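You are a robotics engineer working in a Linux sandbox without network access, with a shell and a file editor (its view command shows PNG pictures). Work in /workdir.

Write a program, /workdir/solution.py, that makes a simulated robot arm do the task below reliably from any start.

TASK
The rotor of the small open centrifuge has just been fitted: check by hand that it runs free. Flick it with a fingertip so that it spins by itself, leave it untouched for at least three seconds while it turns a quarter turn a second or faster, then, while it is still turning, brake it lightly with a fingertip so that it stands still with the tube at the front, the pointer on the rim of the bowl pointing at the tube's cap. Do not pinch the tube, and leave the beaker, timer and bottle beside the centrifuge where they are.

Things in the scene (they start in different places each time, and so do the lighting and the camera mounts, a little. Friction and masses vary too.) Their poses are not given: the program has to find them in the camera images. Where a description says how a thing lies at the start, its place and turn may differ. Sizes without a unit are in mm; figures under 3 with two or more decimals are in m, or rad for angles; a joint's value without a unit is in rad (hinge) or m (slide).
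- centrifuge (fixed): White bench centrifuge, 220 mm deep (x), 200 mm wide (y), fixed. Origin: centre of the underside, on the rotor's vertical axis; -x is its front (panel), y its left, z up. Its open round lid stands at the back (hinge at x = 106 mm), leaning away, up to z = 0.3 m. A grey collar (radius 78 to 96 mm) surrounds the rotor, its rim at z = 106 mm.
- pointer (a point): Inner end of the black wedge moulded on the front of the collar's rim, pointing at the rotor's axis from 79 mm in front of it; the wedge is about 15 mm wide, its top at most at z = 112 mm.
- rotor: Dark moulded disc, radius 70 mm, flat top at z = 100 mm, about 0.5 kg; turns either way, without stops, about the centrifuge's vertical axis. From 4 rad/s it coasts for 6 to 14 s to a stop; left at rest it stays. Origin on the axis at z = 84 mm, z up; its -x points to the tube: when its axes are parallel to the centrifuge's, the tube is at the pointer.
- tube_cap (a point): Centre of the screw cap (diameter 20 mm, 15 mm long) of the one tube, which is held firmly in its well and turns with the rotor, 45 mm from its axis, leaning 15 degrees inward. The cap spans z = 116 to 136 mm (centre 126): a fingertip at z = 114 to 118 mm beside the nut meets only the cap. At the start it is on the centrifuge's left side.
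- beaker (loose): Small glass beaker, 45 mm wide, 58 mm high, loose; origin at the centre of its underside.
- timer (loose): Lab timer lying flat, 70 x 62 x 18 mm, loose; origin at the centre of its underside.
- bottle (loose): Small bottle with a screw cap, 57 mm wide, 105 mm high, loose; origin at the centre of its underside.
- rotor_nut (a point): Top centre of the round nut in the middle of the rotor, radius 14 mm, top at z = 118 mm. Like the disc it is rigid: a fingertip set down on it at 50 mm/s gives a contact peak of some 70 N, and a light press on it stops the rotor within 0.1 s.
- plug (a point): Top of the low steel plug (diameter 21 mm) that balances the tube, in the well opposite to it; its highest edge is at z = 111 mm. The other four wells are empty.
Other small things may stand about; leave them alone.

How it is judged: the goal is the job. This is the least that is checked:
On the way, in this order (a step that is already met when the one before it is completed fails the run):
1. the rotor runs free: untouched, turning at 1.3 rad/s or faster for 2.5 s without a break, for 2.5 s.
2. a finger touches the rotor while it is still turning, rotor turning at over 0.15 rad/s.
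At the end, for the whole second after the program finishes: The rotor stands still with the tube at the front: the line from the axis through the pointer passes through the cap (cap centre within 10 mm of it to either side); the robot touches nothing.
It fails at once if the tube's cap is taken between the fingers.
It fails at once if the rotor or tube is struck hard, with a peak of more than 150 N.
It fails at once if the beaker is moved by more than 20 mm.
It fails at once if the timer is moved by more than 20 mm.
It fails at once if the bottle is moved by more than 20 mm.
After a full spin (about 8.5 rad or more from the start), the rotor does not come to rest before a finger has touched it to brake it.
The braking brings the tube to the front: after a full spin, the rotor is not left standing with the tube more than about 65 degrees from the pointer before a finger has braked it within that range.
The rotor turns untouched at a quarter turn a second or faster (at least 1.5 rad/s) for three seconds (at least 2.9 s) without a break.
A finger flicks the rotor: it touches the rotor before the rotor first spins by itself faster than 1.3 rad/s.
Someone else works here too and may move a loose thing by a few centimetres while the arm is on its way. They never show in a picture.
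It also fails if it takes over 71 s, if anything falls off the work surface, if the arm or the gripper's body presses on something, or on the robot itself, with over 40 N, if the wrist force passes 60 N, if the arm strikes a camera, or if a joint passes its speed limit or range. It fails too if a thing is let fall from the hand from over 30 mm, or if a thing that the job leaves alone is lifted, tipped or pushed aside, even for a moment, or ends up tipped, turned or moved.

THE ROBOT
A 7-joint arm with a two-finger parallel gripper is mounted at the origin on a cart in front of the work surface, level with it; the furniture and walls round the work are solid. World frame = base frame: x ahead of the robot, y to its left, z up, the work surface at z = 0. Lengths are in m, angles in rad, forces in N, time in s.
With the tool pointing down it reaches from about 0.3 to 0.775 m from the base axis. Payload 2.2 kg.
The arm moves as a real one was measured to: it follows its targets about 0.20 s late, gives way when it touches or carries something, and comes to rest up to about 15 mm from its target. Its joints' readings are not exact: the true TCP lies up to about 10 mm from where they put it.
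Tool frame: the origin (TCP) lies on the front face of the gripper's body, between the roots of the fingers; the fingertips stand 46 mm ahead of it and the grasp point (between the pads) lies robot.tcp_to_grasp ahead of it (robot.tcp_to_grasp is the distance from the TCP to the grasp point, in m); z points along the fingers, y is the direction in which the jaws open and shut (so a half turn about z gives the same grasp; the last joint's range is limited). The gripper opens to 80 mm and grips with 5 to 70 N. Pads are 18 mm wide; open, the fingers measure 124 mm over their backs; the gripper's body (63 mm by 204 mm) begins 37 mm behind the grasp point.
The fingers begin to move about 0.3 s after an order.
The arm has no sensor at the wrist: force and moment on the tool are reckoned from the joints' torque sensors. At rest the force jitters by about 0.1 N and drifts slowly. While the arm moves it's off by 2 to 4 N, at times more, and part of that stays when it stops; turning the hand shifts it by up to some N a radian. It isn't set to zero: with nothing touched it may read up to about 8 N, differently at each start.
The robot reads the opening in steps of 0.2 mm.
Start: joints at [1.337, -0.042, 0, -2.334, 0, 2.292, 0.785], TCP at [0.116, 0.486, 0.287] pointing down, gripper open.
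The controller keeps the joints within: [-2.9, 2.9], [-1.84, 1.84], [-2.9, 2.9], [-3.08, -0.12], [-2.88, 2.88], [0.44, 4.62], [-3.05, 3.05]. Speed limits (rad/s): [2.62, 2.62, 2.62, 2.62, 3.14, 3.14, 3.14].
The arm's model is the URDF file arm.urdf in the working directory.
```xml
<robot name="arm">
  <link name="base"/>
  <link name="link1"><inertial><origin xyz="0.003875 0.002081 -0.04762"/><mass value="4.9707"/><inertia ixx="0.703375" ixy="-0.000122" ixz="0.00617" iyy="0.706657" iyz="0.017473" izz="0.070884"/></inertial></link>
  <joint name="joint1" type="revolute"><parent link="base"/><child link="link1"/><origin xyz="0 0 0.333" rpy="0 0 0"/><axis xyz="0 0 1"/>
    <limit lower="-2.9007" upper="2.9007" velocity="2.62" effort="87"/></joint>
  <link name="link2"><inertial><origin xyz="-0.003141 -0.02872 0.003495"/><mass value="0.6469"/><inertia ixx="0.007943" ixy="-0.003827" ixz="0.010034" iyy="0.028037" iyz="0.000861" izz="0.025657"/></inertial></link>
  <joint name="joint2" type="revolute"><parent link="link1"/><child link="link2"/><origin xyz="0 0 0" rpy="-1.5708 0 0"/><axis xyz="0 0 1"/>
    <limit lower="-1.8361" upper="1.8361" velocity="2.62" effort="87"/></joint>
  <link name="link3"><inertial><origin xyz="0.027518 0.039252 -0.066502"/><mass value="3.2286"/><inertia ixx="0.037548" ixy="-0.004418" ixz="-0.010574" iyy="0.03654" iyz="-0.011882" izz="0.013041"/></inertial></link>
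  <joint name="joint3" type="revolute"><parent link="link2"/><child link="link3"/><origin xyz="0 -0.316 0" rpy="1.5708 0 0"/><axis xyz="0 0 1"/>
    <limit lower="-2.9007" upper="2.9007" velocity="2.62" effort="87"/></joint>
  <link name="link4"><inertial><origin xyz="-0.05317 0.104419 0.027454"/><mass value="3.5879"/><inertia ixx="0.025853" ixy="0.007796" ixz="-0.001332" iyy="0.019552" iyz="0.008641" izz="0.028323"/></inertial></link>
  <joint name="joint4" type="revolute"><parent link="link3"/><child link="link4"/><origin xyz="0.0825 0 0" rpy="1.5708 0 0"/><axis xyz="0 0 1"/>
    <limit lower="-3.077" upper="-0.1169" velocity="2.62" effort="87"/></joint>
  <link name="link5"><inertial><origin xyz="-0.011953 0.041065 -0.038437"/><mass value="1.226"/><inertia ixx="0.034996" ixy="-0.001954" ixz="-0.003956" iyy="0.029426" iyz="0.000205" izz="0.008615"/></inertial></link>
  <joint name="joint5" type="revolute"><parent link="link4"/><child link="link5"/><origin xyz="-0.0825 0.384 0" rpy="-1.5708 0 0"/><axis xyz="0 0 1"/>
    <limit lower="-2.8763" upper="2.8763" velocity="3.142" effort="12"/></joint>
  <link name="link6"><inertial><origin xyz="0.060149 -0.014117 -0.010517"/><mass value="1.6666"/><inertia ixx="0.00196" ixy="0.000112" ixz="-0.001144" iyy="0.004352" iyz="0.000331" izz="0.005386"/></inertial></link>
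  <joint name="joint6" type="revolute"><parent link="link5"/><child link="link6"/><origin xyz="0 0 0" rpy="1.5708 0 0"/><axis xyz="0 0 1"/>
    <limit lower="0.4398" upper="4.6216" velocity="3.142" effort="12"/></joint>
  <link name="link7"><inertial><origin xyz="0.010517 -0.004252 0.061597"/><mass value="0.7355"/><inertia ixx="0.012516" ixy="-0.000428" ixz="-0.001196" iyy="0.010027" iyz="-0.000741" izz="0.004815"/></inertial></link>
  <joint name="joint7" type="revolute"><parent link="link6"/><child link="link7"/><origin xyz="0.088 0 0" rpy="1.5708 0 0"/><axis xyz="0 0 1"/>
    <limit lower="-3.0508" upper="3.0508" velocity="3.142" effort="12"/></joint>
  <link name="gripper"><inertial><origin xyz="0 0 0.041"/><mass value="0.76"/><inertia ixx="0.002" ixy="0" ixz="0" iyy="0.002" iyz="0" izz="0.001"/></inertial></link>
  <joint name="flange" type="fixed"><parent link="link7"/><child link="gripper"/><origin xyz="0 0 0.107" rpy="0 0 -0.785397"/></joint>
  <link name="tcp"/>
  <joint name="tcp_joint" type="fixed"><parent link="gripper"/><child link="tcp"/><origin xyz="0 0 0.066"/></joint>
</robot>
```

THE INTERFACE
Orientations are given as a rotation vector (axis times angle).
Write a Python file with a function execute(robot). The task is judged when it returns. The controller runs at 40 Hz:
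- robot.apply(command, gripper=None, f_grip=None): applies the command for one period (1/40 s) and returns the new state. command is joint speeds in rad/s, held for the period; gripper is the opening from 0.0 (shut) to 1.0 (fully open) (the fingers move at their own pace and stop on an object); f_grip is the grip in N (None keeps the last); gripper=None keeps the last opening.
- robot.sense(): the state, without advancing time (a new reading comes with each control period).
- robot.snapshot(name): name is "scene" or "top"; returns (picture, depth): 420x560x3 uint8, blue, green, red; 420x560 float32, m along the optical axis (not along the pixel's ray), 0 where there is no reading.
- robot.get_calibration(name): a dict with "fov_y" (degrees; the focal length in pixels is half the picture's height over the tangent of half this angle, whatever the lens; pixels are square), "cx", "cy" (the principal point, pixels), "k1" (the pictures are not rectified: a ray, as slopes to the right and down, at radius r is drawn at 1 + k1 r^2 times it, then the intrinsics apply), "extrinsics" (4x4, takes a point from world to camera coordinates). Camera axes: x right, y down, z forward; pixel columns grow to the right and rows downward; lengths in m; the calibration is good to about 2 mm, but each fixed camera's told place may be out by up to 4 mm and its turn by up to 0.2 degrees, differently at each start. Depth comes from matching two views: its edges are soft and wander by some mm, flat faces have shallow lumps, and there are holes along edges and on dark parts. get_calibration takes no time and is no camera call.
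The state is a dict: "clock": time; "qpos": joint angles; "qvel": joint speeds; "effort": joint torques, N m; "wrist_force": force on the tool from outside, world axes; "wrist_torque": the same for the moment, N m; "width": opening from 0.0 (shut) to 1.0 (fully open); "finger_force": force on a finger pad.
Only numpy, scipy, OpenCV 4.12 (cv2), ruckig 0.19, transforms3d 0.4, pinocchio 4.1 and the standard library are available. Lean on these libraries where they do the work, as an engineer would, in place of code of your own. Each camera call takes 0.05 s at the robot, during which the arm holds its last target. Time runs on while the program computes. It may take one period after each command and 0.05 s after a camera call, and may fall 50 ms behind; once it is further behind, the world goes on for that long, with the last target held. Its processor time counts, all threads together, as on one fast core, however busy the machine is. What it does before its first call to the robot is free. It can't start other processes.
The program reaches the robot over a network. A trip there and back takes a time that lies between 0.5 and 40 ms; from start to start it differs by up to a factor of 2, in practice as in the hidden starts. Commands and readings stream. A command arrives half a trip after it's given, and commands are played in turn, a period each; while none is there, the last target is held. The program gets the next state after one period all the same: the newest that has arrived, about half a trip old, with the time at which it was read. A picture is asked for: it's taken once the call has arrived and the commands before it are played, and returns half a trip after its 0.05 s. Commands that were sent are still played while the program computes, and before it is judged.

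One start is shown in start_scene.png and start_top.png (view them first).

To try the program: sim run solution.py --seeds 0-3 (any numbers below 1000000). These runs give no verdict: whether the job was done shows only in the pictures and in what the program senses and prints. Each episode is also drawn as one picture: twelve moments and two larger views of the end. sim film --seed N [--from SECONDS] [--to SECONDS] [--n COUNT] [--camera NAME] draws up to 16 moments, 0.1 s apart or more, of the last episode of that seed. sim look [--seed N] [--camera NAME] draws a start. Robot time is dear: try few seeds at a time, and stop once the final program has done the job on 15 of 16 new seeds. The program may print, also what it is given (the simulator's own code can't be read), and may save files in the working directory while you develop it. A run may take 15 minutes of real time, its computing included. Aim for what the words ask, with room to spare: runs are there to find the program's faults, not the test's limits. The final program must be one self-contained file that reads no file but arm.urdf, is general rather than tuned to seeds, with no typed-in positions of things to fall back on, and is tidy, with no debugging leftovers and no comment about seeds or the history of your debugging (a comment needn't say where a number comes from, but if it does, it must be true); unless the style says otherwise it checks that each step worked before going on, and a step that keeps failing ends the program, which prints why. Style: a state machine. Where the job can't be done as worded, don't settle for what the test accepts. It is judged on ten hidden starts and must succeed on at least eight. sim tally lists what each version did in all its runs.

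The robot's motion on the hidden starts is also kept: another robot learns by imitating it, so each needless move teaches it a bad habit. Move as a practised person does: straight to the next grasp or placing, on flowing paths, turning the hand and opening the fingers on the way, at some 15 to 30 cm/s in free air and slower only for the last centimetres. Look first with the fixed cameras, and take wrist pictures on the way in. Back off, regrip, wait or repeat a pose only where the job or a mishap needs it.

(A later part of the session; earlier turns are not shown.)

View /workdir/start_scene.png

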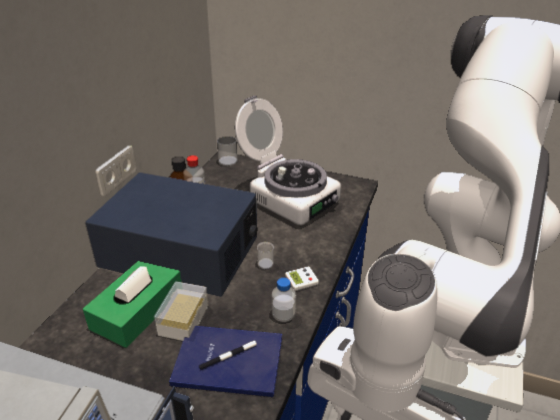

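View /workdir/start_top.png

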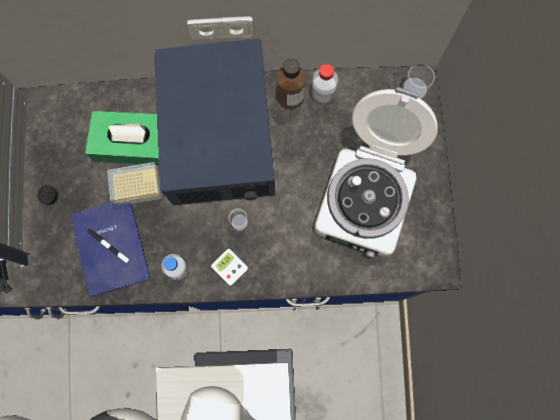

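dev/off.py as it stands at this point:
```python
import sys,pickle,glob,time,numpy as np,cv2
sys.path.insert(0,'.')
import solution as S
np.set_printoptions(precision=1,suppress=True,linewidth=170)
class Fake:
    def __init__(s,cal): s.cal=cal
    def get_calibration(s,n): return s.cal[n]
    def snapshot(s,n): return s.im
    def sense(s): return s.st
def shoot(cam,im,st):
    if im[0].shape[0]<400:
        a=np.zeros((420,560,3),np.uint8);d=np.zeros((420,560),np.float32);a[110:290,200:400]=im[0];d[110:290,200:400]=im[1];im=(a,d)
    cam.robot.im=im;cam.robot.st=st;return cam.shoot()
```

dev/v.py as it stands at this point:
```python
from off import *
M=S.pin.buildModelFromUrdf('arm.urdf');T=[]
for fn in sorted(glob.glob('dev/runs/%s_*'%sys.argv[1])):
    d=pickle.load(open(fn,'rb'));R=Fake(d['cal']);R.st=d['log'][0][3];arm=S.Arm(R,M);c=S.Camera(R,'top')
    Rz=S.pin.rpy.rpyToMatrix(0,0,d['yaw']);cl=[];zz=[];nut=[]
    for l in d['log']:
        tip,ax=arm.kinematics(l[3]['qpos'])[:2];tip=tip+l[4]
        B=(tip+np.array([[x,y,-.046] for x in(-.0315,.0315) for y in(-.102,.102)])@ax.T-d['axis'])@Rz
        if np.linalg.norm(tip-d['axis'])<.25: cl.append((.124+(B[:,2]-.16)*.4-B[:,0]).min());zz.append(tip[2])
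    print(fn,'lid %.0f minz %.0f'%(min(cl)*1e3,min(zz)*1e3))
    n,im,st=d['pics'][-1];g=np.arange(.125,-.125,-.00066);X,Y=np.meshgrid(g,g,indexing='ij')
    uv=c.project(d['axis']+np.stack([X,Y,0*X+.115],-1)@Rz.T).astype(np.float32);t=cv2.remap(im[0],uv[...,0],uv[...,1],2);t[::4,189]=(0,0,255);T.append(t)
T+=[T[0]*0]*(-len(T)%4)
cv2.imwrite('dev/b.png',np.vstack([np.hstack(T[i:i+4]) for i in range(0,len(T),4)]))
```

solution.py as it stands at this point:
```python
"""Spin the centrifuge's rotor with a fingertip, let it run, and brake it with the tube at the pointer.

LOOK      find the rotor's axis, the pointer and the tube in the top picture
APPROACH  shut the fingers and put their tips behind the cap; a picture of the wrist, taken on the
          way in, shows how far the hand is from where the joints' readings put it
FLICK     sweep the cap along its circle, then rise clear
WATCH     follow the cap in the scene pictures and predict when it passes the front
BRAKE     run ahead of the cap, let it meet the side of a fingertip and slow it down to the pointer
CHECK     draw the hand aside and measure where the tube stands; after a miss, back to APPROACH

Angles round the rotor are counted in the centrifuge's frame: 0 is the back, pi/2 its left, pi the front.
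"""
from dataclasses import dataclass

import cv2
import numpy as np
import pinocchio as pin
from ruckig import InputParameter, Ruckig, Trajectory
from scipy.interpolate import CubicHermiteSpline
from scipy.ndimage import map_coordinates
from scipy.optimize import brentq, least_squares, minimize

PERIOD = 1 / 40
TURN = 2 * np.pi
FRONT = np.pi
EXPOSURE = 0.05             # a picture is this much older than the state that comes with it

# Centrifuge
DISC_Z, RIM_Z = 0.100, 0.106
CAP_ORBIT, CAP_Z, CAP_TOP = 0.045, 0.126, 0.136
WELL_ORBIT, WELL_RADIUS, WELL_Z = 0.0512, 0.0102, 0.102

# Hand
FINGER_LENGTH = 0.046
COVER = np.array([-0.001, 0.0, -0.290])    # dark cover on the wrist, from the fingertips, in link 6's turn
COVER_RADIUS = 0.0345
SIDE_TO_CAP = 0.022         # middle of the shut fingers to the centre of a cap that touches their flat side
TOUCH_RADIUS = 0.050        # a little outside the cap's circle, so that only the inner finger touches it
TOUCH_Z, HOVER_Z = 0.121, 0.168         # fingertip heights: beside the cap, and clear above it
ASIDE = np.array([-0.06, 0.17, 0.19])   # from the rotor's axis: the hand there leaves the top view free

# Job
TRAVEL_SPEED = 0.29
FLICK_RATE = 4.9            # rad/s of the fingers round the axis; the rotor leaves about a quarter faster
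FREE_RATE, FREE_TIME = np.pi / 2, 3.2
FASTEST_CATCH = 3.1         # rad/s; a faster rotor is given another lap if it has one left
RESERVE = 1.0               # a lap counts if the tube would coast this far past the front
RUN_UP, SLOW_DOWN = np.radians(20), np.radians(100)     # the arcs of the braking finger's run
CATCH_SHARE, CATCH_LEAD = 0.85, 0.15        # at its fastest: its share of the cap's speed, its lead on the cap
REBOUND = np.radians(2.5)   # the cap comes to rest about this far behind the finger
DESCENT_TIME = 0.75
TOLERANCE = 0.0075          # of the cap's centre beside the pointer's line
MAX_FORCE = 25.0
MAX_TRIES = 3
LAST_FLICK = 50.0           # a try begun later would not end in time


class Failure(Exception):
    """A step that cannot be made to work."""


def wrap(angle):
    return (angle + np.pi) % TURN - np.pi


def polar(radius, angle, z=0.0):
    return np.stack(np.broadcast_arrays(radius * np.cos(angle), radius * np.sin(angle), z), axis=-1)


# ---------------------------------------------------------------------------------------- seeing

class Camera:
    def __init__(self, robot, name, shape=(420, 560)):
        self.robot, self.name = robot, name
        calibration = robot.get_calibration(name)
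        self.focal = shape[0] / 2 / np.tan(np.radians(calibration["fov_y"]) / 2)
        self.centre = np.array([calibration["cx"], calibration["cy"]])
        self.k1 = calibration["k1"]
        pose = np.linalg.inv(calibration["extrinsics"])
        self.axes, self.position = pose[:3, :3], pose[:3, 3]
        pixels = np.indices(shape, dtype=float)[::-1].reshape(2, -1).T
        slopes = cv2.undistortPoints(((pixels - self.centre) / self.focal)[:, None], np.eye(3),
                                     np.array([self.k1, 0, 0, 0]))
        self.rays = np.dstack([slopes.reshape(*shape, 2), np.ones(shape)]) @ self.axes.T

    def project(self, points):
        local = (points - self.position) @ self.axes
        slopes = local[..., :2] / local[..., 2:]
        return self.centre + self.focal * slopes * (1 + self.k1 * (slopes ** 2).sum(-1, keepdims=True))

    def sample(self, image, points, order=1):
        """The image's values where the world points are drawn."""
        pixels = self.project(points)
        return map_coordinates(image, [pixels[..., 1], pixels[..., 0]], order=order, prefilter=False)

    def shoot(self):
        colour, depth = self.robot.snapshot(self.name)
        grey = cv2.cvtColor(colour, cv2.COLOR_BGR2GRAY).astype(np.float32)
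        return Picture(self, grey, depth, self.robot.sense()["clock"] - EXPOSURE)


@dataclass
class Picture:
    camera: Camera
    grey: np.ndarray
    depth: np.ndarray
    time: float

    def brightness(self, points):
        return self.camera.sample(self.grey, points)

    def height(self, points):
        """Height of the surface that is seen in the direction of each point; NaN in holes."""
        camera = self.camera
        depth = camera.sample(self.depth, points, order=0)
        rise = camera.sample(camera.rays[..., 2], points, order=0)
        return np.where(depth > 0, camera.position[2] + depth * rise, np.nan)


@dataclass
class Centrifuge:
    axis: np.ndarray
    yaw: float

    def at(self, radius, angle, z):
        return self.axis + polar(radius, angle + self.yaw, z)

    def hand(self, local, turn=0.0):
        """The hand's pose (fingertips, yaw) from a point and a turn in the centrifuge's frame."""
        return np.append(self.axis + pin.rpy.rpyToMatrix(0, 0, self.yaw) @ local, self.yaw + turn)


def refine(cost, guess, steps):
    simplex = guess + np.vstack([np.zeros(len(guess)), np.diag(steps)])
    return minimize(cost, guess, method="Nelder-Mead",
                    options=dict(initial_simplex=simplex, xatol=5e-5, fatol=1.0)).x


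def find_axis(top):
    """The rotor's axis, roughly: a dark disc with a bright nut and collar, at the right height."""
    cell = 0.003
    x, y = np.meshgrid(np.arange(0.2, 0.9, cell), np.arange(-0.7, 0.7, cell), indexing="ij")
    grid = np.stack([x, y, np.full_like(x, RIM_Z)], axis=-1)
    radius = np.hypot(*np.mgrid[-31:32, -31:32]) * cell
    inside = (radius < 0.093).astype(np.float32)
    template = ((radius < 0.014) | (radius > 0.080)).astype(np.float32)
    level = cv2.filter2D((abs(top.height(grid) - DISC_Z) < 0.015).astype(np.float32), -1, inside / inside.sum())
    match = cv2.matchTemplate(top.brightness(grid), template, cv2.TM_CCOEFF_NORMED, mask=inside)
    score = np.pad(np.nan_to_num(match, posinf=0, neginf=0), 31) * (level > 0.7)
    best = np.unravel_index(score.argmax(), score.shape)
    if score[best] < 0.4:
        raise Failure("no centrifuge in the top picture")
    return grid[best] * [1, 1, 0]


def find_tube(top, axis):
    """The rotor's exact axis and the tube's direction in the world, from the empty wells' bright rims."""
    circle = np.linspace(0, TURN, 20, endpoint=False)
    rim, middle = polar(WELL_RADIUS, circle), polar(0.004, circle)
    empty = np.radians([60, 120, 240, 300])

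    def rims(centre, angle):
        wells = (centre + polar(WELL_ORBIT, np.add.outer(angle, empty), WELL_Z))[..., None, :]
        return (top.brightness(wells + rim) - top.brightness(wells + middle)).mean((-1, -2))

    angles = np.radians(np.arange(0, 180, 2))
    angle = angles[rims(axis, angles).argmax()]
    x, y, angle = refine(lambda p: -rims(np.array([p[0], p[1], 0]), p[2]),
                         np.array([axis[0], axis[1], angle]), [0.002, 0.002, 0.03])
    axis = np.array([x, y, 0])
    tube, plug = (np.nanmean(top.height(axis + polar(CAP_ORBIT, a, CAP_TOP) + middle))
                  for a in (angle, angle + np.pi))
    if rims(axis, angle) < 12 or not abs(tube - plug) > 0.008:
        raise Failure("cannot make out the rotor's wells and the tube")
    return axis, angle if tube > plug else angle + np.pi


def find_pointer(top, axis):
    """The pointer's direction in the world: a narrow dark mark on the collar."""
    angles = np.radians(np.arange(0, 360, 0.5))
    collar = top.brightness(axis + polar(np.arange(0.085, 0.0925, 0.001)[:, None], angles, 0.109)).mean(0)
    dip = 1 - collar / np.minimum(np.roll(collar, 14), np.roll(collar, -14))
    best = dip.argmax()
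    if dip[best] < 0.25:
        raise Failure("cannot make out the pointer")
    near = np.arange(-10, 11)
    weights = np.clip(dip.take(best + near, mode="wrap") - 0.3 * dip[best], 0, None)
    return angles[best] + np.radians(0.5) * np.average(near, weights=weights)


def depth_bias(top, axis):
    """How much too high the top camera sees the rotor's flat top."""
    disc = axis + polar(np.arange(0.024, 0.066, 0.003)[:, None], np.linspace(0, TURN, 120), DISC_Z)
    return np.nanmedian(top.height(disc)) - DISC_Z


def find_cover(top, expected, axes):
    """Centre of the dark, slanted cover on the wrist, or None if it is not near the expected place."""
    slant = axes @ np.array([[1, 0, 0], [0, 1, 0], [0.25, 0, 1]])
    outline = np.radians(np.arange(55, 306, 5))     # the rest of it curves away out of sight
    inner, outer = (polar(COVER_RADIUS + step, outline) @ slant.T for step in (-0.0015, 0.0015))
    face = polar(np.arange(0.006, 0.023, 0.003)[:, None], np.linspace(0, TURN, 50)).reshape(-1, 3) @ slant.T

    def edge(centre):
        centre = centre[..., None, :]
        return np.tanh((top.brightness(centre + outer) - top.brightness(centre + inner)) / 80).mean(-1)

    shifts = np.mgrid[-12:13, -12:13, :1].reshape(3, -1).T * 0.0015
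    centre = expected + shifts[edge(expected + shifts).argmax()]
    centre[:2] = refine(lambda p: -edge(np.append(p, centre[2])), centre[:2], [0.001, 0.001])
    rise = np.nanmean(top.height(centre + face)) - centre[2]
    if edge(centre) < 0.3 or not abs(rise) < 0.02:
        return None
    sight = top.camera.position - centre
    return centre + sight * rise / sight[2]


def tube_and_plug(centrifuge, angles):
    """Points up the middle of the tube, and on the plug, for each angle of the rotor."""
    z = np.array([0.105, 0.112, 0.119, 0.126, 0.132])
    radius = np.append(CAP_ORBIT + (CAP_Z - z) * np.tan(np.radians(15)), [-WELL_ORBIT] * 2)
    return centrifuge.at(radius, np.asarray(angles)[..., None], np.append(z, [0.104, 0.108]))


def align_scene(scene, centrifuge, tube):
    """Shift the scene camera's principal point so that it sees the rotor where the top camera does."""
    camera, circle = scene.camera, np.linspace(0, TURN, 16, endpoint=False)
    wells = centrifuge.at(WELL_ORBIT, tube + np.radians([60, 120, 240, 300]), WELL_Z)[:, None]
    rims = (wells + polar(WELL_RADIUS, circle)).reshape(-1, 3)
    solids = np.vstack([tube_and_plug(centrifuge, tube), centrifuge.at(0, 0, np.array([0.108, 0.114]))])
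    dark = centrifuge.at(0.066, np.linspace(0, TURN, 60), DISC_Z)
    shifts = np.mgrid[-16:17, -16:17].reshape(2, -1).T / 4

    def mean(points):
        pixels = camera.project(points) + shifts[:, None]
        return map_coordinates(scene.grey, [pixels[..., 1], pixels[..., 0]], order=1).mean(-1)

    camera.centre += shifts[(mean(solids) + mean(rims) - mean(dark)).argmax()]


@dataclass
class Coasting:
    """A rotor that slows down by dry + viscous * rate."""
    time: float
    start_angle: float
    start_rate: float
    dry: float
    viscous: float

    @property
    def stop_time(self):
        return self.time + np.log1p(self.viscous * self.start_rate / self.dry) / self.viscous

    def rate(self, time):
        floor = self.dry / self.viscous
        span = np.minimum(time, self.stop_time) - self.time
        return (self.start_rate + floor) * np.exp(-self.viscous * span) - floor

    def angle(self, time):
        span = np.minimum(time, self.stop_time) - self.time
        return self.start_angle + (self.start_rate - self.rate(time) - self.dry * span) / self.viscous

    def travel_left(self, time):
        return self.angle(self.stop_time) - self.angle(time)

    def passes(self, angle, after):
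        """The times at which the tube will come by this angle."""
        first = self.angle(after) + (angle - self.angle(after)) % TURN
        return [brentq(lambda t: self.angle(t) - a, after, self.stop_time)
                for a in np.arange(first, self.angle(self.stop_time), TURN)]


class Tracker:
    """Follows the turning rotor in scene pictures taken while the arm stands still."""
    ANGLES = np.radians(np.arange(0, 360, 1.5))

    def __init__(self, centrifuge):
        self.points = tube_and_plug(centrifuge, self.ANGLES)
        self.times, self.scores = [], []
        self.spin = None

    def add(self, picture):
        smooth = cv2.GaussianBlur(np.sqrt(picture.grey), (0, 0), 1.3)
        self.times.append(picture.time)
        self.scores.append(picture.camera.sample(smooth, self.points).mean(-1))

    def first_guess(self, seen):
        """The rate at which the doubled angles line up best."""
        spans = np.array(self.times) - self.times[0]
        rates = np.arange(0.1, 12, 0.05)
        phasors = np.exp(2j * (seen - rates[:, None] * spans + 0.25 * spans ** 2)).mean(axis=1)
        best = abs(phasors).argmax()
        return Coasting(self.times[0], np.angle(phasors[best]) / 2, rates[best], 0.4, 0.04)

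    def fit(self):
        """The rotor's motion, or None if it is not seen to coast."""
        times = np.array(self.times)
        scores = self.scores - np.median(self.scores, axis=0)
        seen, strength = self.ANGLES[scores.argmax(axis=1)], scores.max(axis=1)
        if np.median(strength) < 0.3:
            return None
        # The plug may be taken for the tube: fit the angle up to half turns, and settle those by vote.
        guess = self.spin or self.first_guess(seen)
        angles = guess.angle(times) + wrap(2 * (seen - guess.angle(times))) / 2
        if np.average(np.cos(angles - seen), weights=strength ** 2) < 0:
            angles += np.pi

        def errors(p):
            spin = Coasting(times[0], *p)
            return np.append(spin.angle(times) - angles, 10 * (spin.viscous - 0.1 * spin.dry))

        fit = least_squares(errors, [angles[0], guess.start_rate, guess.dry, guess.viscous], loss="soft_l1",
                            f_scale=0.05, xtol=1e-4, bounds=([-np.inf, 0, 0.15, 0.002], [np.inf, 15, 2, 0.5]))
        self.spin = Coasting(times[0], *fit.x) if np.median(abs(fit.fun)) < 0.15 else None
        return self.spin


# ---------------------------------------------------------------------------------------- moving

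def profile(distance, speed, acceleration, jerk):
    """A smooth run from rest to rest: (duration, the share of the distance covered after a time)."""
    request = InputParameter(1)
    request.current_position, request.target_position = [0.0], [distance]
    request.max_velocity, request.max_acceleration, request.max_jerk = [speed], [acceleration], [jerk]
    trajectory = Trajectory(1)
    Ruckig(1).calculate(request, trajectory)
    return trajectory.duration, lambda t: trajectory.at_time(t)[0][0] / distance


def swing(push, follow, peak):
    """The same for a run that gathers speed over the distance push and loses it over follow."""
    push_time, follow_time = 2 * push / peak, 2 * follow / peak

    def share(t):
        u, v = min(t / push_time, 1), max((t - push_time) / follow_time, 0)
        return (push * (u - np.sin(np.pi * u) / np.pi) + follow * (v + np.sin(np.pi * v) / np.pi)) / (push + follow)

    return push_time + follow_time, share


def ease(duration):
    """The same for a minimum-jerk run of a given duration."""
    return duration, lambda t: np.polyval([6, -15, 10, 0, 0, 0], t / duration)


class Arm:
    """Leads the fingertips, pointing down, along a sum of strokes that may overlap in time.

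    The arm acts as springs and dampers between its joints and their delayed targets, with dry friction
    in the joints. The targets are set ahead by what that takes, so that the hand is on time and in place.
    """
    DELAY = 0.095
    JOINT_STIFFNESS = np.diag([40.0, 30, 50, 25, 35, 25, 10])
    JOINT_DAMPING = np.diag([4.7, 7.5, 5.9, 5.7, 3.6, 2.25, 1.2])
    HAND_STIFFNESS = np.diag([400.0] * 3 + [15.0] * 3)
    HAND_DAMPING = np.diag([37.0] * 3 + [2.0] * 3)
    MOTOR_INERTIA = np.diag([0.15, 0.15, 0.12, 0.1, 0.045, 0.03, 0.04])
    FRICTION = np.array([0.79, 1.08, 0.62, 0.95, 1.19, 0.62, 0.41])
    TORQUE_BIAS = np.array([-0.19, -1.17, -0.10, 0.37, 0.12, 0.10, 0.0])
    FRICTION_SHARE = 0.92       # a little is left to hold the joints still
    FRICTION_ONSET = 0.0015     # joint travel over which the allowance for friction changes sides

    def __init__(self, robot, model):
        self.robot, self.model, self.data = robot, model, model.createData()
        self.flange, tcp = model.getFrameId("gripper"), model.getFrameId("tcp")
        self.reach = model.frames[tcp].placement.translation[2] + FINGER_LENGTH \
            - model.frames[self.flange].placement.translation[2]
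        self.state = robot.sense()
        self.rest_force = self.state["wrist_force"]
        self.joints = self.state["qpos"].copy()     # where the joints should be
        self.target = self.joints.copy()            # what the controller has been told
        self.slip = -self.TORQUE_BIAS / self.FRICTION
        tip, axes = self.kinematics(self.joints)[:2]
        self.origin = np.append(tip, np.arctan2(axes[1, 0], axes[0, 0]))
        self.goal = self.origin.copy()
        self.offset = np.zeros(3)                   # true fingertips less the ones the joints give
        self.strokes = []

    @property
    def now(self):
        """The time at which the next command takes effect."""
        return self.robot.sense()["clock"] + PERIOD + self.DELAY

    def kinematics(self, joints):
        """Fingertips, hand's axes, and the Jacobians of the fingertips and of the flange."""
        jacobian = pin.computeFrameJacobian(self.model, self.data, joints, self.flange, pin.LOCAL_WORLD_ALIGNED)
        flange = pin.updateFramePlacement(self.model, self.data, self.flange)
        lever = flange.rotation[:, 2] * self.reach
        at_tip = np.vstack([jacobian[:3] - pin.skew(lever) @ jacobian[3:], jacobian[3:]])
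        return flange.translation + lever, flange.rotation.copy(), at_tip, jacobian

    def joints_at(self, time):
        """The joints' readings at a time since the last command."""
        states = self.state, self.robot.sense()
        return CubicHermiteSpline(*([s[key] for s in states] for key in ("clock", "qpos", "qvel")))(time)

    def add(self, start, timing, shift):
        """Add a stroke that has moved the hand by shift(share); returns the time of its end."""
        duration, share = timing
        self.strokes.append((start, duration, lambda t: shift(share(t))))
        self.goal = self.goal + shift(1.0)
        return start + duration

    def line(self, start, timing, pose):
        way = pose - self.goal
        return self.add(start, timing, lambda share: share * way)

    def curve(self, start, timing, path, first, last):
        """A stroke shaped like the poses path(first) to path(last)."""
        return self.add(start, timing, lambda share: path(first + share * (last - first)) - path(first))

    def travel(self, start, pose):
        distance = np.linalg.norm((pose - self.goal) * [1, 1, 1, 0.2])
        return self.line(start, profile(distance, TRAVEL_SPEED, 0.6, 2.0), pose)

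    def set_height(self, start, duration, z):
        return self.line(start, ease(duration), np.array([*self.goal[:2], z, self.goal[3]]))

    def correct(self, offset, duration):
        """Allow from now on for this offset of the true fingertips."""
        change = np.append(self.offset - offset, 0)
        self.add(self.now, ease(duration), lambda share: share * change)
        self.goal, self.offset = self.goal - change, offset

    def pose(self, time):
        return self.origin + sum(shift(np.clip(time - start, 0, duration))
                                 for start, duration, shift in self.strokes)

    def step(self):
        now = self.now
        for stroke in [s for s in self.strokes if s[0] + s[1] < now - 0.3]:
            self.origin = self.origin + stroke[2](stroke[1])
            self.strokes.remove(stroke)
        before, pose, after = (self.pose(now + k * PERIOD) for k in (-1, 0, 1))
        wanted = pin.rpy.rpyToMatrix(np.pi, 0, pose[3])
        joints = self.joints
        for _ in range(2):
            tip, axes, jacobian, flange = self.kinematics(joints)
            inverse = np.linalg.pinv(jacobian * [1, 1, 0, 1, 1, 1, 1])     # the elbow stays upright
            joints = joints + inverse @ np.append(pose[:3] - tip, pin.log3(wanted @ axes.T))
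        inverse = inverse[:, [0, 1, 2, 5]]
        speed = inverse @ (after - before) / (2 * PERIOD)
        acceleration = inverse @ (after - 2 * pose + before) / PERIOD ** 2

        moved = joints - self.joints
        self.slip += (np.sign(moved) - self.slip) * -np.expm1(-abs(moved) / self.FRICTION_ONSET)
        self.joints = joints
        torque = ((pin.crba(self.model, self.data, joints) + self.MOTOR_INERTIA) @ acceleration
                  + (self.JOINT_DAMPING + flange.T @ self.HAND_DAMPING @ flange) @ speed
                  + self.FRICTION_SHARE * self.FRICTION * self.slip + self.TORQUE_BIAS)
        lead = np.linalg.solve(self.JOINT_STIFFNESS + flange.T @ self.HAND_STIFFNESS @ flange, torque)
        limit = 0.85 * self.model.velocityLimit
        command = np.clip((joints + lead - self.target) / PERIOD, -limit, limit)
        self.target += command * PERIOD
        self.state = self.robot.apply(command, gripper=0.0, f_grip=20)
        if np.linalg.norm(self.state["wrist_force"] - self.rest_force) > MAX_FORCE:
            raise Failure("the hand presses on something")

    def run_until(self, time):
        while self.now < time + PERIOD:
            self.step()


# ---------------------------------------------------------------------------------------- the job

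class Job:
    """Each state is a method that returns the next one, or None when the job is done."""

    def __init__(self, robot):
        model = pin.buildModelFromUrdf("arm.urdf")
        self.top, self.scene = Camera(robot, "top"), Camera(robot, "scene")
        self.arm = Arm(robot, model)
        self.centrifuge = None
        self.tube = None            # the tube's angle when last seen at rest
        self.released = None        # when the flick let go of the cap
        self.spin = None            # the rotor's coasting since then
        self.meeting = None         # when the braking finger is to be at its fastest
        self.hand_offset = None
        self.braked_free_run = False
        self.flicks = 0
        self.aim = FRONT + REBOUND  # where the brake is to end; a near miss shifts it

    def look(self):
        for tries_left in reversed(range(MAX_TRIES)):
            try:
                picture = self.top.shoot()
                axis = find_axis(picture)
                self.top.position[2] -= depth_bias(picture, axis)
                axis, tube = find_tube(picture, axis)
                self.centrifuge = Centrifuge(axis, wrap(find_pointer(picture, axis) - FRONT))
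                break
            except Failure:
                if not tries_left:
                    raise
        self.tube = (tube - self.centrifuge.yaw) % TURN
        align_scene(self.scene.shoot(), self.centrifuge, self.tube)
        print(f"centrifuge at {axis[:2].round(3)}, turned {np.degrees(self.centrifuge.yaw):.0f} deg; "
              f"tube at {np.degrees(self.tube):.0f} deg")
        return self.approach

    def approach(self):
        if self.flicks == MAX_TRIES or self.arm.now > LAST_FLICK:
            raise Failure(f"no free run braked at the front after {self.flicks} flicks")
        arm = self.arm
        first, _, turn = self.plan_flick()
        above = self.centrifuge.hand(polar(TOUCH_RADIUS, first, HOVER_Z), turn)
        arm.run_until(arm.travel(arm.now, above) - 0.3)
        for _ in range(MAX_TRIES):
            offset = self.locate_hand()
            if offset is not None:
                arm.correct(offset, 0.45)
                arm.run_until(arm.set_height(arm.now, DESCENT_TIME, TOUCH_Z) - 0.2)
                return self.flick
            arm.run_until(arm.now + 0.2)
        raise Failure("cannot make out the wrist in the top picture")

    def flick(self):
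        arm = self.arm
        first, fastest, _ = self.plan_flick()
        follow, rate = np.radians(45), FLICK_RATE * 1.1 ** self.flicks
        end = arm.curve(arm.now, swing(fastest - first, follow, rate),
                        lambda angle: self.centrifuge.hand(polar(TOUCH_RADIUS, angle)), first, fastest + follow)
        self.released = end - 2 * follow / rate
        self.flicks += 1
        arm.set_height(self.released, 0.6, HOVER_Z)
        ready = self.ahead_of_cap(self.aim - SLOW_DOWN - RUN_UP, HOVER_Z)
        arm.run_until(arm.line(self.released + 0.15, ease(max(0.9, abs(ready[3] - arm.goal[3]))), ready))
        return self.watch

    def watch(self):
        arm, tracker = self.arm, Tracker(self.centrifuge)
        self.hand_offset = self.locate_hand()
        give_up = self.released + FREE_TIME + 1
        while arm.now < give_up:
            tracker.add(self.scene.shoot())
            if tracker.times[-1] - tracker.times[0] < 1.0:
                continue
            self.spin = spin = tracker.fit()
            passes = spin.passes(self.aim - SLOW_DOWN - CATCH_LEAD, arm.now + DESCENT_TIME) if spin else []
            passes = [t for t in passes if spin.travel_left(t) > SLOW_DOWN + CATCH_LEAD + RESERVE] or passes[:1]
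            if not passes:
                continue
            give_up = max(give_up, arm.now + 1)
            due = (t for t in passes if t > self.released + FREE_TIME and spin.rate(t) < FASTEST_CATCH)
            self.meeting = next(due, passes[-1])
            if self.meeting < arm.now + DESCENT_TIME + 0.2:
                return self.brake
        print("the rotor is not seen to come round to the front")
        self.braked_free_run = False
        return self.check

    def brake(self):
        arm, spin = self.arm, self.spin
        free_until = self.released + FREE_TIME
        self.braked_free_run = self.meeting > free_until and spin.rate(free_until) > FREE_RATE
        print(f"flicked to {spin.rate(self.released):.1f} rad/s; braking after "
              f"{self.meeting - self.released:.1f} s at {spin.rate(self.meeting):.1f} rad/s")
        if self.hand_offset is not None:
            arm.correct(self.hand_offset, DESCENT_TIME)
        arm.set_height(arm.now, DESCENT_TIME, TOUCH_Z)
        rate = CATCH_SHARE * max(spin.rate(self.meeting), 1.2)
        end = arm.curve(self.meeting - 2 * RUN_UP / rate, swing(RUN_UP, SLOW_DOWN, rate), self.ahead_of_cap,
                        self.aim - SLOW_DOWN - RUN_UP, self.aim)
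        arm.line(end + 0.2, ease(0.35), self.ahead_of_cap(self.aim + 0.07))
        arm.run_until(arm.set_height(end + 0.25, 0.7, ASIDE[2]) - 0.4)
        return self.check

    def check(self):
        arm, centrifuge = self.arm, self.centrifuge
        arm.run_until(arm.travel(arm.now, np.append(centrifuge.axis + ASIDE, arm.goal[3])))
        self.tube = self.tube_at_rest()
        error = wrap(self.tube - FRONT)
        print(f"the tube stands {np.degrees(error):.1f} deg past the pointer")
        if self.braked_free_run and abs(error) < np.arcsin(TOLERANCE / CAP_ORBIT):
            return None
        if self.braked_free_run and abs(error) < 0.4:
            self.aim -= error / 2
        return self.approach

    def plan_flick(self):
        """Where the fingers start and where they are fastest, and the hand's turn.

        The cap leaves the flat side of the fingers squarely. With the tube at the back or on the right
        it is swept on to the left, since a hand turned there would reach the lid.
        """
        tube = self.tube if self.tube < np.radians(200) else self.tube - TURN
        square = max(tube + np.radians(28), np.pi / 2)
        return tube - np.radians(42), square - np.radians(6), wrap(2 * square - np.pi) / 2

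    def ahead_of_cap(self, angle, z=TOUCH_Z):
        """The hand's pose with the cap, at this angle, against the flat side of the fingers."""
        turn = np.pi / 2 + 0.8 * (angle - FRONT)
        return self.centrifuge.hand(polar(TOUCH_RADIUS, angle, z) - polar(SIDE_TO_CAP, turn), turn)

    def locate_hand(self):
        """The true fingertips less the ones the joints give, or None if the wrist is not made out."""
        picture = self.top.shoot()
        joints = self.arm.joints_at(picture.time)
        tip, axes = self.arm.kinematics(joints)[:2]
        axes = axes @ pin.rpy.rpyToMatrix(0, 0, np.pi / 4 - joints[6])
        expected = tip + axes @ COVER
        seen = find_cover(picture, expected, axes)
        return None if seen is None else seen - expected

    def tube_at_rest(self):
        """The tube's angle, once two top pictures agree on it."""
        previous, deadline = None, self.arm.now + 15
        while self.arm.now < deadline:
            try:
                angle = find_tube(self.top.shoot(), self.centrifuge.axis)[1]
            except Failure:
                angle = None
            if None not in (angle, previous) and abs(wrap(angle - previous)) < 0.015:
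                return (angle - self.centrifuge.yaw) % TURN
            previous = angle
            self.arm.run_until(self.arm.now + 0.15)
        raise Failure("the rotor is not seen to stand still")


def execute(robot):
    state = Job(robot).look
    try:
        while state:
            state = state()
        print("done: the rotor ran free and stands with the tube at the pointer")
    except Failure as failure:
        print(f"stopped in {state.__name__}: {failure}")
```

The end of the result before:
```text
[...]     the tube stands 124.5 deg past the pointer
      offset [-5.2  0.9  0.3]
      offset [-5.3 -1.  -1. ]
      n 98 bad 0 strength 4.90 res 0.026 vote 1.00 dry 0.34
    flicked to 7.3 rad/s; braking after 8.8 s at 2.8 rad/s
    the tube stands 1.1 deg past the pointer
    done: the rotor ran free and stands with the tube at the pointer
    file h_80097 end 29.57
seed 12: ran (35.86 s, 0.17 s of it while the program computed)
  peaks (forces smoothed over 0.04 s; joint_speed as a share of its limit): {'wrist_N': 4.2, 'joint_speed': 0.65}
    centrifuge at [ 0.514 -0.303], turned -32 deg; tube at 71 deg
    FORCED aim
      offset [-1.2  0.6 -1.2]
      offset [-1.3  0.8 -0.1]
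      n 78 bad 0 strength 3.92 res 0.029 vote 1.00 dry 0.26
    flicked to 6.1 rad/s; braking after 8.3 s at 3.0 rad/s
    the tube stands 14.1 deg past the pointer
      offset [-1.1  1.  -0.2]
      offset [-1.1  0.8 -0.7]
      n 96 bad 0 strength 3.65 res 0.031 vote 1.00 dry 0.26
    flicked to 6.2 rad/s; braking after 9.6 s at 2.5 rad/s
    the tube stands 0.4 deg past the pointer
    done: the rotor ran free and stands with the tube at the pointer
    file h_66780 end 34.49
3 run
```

```bash
cd /workdir; python - <<'E'
s=open('solution.py').read()
def rep(a,b):
    global s
    assert s.count(a)==1,a
    s=s.replace(a,b)
rep("follow, rate = np.radians(45), FLICK_RATE * 1.1 ** self.flicks","follow, rate = np.radians(45), self.flick_rate")
rep("        self.flicks = 0\n","        self.flicks, self.flick_rate = 0, FLICK_RATE\n")
rep('''        if self.braked_free_run and abs(error) < np.arcsin(TOLERANCE / CAP_ORBIT):
            return None
        if self.braked_free_run and abs(error) < 0.4:
            self.aim -= error / 2
''','''        if not self.braked_free_run:
            self.flick_rate *= 1.1
        elif abs(error) < np.arcsin(TOLERANCE / CAP_ORBIT):
            return None
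        elif abs(error) < 0.4:
            self.aim -= error / 2
''')
rep("so that only the inner finger touches it","so that it is the inner finger that touches it")
rep("COVER = np.array([-0.001, 0.0, -0.290])    # dark cover on the wrist, from the fingertips, in link 6's turn","COVER = np.array([-0.001, 0.0, -0.290])     # dark cover on the wrist, from the fingertips; fixed to link 6")
open('solution.py','w').write(s)
E
cat > dev/v.py <<'E'
import sys,types,re
from off import *
src=open('solution.py').read()
src=src.replace("    if score[best] < 0.4:","    ST['axis'].append(score[best])\n    if score[best] < 0.4:")
src=src.replace("    if rims(axis, angle) < 12","    ST['rims'].append(rims(axis,angle));ST['tube'].append(abs(tube-plug)*1e3)\n    if rims(axis, angle) < 12")
src=src.replace("    if dip[best] < 0.25:","    ST['dip'].append(dip[best]);ST['dip2'].append(np.roll(dip,-best)[20:-20].max())\n    if dip[best] < 0.25:")
src=src.replace("    if edge(centre) < 0.3 ","    ST['edge'].append(edge(centre))\n    if edge(centre) < 0.3 ")
import collections;ST=collections.defaultdict(list);S.ST=ST;exec(src,S.__dict__)
M=S.pin.buildModelFromUrdf('arm.urdf')
for fn in sorted(glob.glob('dev/runs/[abcfgh]_*')):
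    d=pickle.load(open(fn,'rb'));R=Fake(d['cal']);R.st=d['log'][0][3];arm=S.Arm(R,M);c=S.Camera(R,'top')
    P=[p for p in d['pics'] if p[0]=='top'];p=shoot(c,*P[0][1:]);a=S.find_axis(p);c.position[2]-=S.depth_bias(p,a);a,t=S.find_tube(p,a);S.find_pointer(p,a)
    q=P[2][2]['qpos'];tip,ax=arm.kinematics(q)[:2];ax=ax@S.pin.rpy.rpyToMatrix(0,0,np.pi/4-q[6]);S.find_cover(shoot(c,*P[2][1:]),tip+ax@S.COVER,ax)
    if 'runs/a_' not in fn:S.find_tube(shoot(c,*P[-1][1:]),a)
for k,v in ST.items():print(k,len(v),np.round(np.percentile(v,[0,10,50,100]),2).tolist())
E
python dev/v.py
```

```text
axis 24 [0.68, 0.69, 0.77, 0.82]
rims 45 [51.07, 64.62, 73.87, 99.85]
tube 45 [14.21, 16.31, 22.15, 28.46]
dip 24 [0.44, 0.47, 0.55, 0.62]
dip2 24 [0.04, 0.05, 0.08, 0.13]
edge 24 [0.58, 0.61, 0.69, 0.75]
```

```bash
cd /workdir; sim run solution.py --seeds 100-115 | grep -v -e printed | sed 's/(forces.*limit)//'; sim tally solution.py
```

```text
seed 100: ran (18.74 s, 0.12 s of it while the program computed)
  peaks : {'wrist_N': 2.52, 'joint_speed': 0.64}
    centrifuge at [ 0.515 -0.353], turned -36 deg; tube at 131 deg
    flicked to 6.5 rad/s; braking after 8.3 s at 2.4 rad/s
    the tube stands 2.8 deg past the pointer
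    done: the rotor ran free and stands with the tube at the pointer
seed 101: ran (17.62 s, 0.12 s of it while the program computed)
  peaks : {'wrist_N': 2.3, 'joint_speed': 0.59}
    centrifuge at [ 0.485 -0.327], turned -19 deg; tube at 66 deg
    flicked to 6.3 rad/s; braking after 7.0 s at 2.6 rad/s
    the tube stands -1.5 deg past the pointer
    done: the rotor ran free and stands with the tube at the pointer
seed 102: ran (13.82 s, 0.12 s of it while the program computed)
  peaks : {'wrist_N': 2.4, 'joint_speed': 0.65}
    centrifuge at [ 0.546 -0.301], turned -28 deg; tube at 103 deg
    flicked to 6.0 rad/s; braking after 3.9 s at 3.2 rad/s
    the tube stands -0.7 deg past the pointer
    done: the rotor ran free and stands with the tube at the pointer
seed 103: ran (15.11 s, 0.1 s of it while the program computed)
  peaks : {'wrist_N': 2.82, 'joint_speed': 0.65}
    centrifuge at [ 0.523 -0.39 ], turned -11 deg; tube at 121 deg
    flicked to 6.5 rad/s; braking after 4.9 s at 3.2 rad/s
    the tube stands -4.2 deg past the pointer
    done: the rotor ran free and stands with the tube at the pointer
seed 104: ran (16.99 s, 0.1 s of it while the program computed)
  peaks : {'wrist_N': 2.43, 'joint_speed': 0.59}
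    centrifuge at [ 0.476 -0.263], turned -33 deg; tube at 73 deg
    flicked to 6.6 rad/s; braking after 6.7 s at 2.7 rad/s
    the tube stands 3.4 deg past the pointer
    done: the rotor ran free and stands with the tube at the pointer
seed 105: ran (18.52 s, 0.05 s of it while the program computed)
  peaks : {'wrist_N': 2.28, 'joint_speed': 0.5}
    centrifuge at [ 0.489 -0.343], turned -22 deg; tube at 75 deg
    flicked to 5.9 rad/s; braking after 7.8 s at 2.2 rad/s
    the tube stands -2.8 deg past the pointer
    done: the rotor ran free and stands with the tube at the pointer
seed 106: ran (19.22 s, 0.1 s of it while the program computed)
  peaks : {'wrist_N': 3.11, 'joint_speed': 0.65}
    centrifuge at [ 0.489 -0.398], turned -23 deg; tube at 131 deg
    flicked to 6.6 rad/s; braking after 8.5 s at 2.1 rad/s
    the tube stands -3.3 deg past the pointer
    done: the rotor ran free and stands with the tube at the pointer
seed 107: ran (20.47 s, 0.1 s of it while the program computed)
  peaks : {'wrist_N': 2.3, 'joint_speed': 0.6}
    centrifuge at [ 0.536 -0.368], turned -21 deg; tube at 60 deg
    flicked to 6.3 rad/s; braking after 9.8 s at 2.7 rad/s
    the tube stands 0.2 deg past the pointer
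    done: the rotor ran free and stands with the tube at the pointer
seed 108: ran (19.07 s, 0.1 s of it while the program computed)
  peaks : {'wrist_N': 2.22, 'joint_speed': 0.43}
    centrifuge at [ 0.507 -0.405], turned -26 deg; tube at 60 deg
    flicked to 6.4 rad/s; braking after 7.7 s at 1.9 rad/s
    the tube stands 0.5 deg past the pointer
    done: the rotor ran free and stands with the tube at the pointer
seed 109: ran (19.02 s, 0.05 s of it while the program computed)
  peaks : {'wrist_N': 2.12, 'joint_speed': 0.48}
    centrifuge at [ 0.468 -0.376], turned -27 deg; tube at 95 deg
    flicked to 6.4 rad/s; braking after 7.7 s at 1.7 rad/s
    the tube stands -4.8 deg past the pointer
    done: the rotor ran free and stands with the tube at the pointer
seed 110: ran (20.35 s, 0.1 s of it while the program computed)
  peaks : {'wrist_N': 2.19, 'joint_speed': 0.55}
    centrifuge at [ 0.511 -0.3  ], turned -21 deg; tube at 60 deg
    flicked to 6.6 rad/s; braking after 9.8 s at 2.4 rad/s
    the tube stands 1.1 deg past the pointer
    done: the rotor ran free and stands with the tube at the pointer
seed 111: ran (18.66 s, 0.1 s of it while the program computed)
  peaks : {'wrist_N': 2.29, 'joint_speed': 0.65}
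    centrifuge at [ 0.486 -0.279], turned -17 deg; tube at 112 deg
    flicked to 6.3 rad/s; braking after 8.5 s at 2.4 rad/s
    the tube stands 0.8 deg past the pointer
    done: the rotor ran free and stands with the tube at the pointer
seed 112: ran (18.63 s, 0.11 s of it while the program computed)
  peaks : {'wrist_N': 2.92, 'joint_speed': 0.64}
    centrifuge at [ 0.479 -0.298], turned -36 deg; tube at 44 deg
    flicked to 6.3 rad/s; braking after 8.2 s at 2.9 rad/s
    the tube stands 1.4 deg past the pointer
    done: the rotor ran free and stands with the tube at the pointer
seed 113: ran (19.17 s, 0.1 s of it while the program computed)
  peaks : {'wrist_N': 2.51, 'joint_speed': 0.59}
    centrifuge at [ 0.516 -0.364], turned -19 deg; tube at 82 deg
    flicked to 6.1 rad/s; braking after 8.6 s at 2.6 rad/s
    the tube stands -1.1 deg past the pointer
    done: the rotor ran free and stands with the tube at the pointer
seed 114: ran (14.25 s, 0.1 s of it while the program computed)
  peaks : {'wrist_N': 2.46, 'joint_speed': 0.65}
    centrifuge at [ 0.455 -0.422], turned -15 deg; tube at 96 deg
    flicked to 5.8 rad/s; braking after 4.0 s at 3.1 rad/s
    the tube stands -2.6 deg past the pointer
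    done: the rotor ran free and stands with the tube at the pointer
seed 115: ran (20.39 s, 0.1 s of it while the program computed)
  peaks : {'wrist_N': 2.68, 'joint_speed': 0.64}
    centrifuge at [ 0.546 -0.435], turned -12 deg; tube at 37 deg
    flicked to 6.6 rad/s; braking after 9.4 s at 2.8 rad/s
    the tube stands -0.4 deg past the pointer
    done: the rotor ran free and stands with the tube at the pointer
seed 100 drawn, picture: /workdir/pics/film_52_100.png
seed 101 drawn, picture: /workdir/pics/film_52_101.png
seed 102 drawn, picture: /workdir/pics/film_52_102.png
seed 103 drawn, picture: /workdir/pics/film_52_103.png
seed 104 drawn, picture: /workdir/pics/film_52_104.png
seed 105 drawn, picture: /workdir/pics/film_52_105.png
seed 106 drawn, picture: /workdir/pics/film_52_106.png
seed 107 drawn, picture: /workdir/pics/film_52_107.png
seed 108 drawn, picture: /workdir/pics/film_52_108.png
seed 109 drawn, picture: /workdir/pics/film_52_109.png
seed 110 drawn, picture: /workdir/pics/film_52_110.png
seed 111 drawn, picture: /workdir/pics/film_52_111.png
seed 112 drawn, picture: /workdir/pics/film_52_112.png
seed 113 drawn, picture: /workdir/pics/film_52_113.png
seed 114 drawn, picture: /workdir/pics/film_52_114.png
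seed 115 drawn, picture: /workdir/pics/film_52_115.png
16 run
version 1, probe.py: 6 runs, on seeds 0-5; peak wrist force 0 N, highest fall 0 mm, largest shift of a thing to be left alone 0 mm
version 2, probe.py: 1 runs, on seeds 1; peak wrist force 2 N, highest fall 0 mm, largest shift of a thing to be left alone 0 mm
version 3, probe2.py: 2 runs, on seeds 6-7; peak wrist force 2 N, highest fall 0 mm, largest shift of a thing to be left alone 0 mm
version 4, try.py: 3 runs, on seeds 0-2; peak wrist force 4 N, highest fall 0 mm, largest shift of a thing to be left alone 0 mm
version 5, try.py: 3 runs, on seeds 3-5; peak wrist force 3 N, highest fall 0 mm, largest shift of a thing to be left alone 0 mm
version 6, try.py: 4 runs, on seeds 3,5,8-9; peak wrist force 5 N, highest fall 0 mm, largest shift of a thing to be left alone 0 mm
version 7, try.py: 2 runs, on seeds 3,5; peak wrist force 2 N, highest fall 0 mm, largest shift of a thing to be left alone 0 mm
version 8, try.py: 4 runs, on seeds 3,5,8-9; peak wrist force 3 N, highest fall 0 mm, largest shift of a thing to be left alone 0 mm
version 9, try.py: 8 runs, on seeds 10-17; peak wrist force 3 N, highest fall 0 mm, largest shift of a thing to be left alone 0 mm
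version 10, try.py: 3 runs, on seeds 10-12; peak wrist force 4 N, highest fall 0 mm, largest shift of a thing to be left alone 0 mm
version 11, solution.py as it stands: 16 runs, on seeds 100-115; peak wrist force 3 N, highest fall 0 mm, largest shift of a thing to be left alone 0 mm
```

View /workdir/pics/film_52_109.png

View /workdir/pics/film_52_115.png

```bash
cd /workdir; rm -rf try.py __pycache__ dev/runs dev/*.pkl; grep -n -i -E "seed|debug|pickle|open\(" solution.py; ls; wc -l solution.py
```

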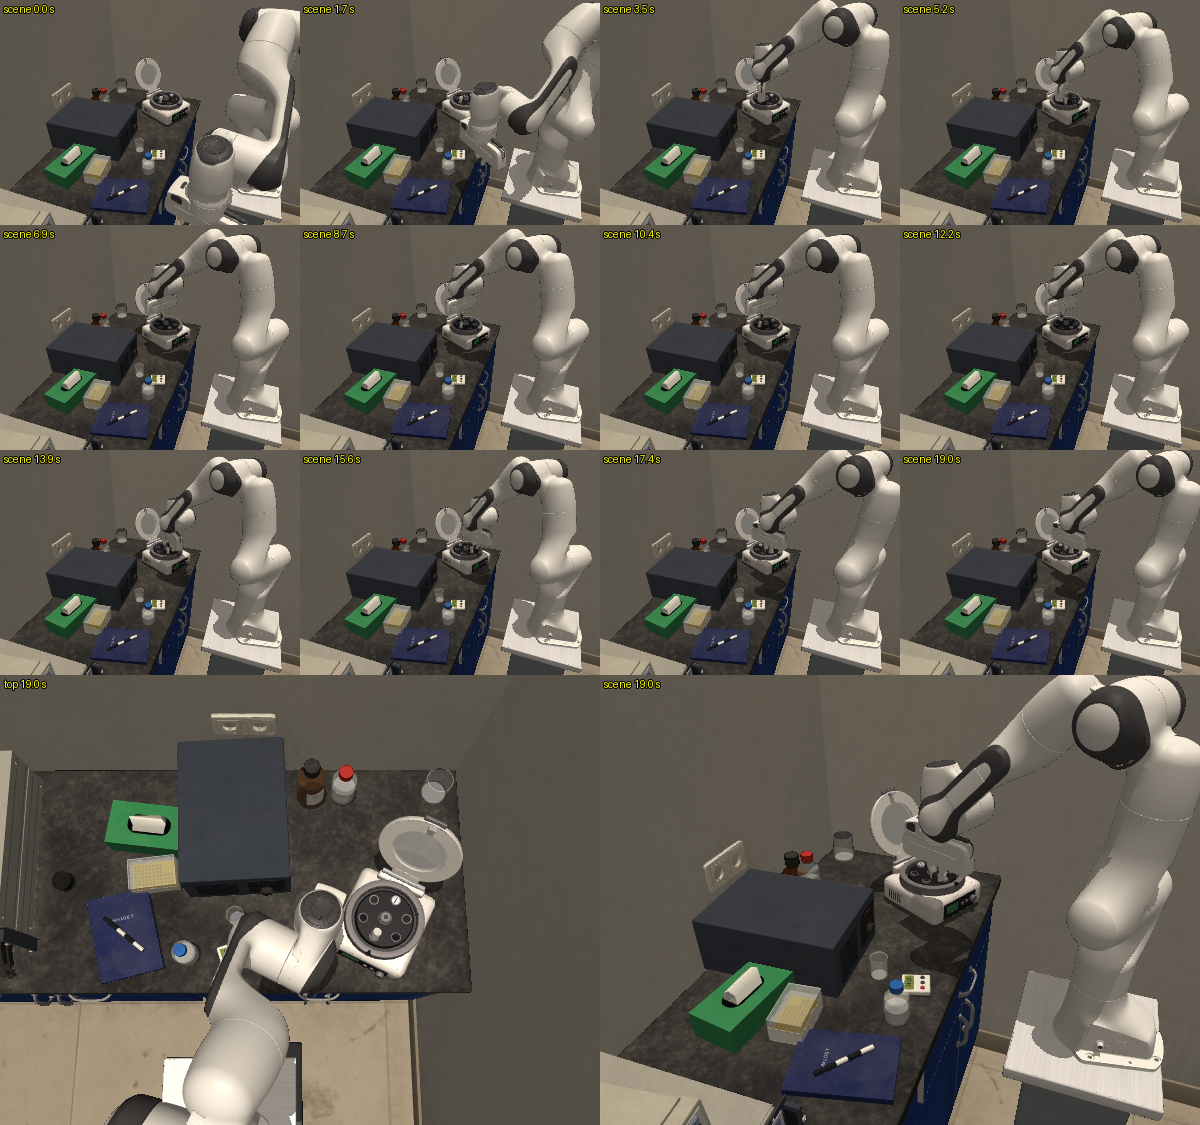

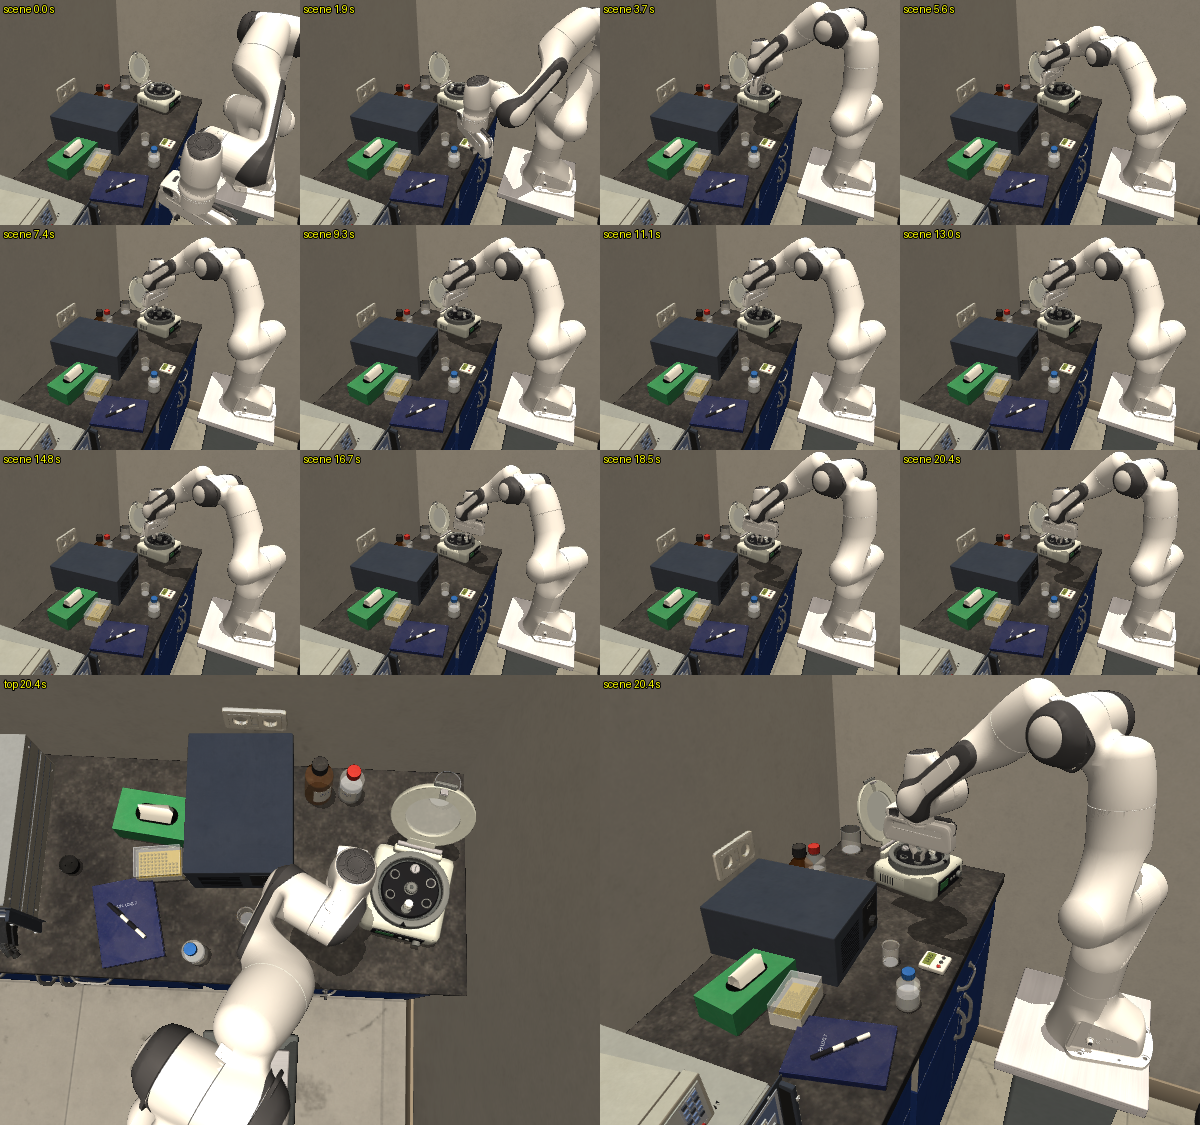

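```text
arm.urdf
dev
pics
solution.py
start_scene.png
start_top.png
629 solution.py
```

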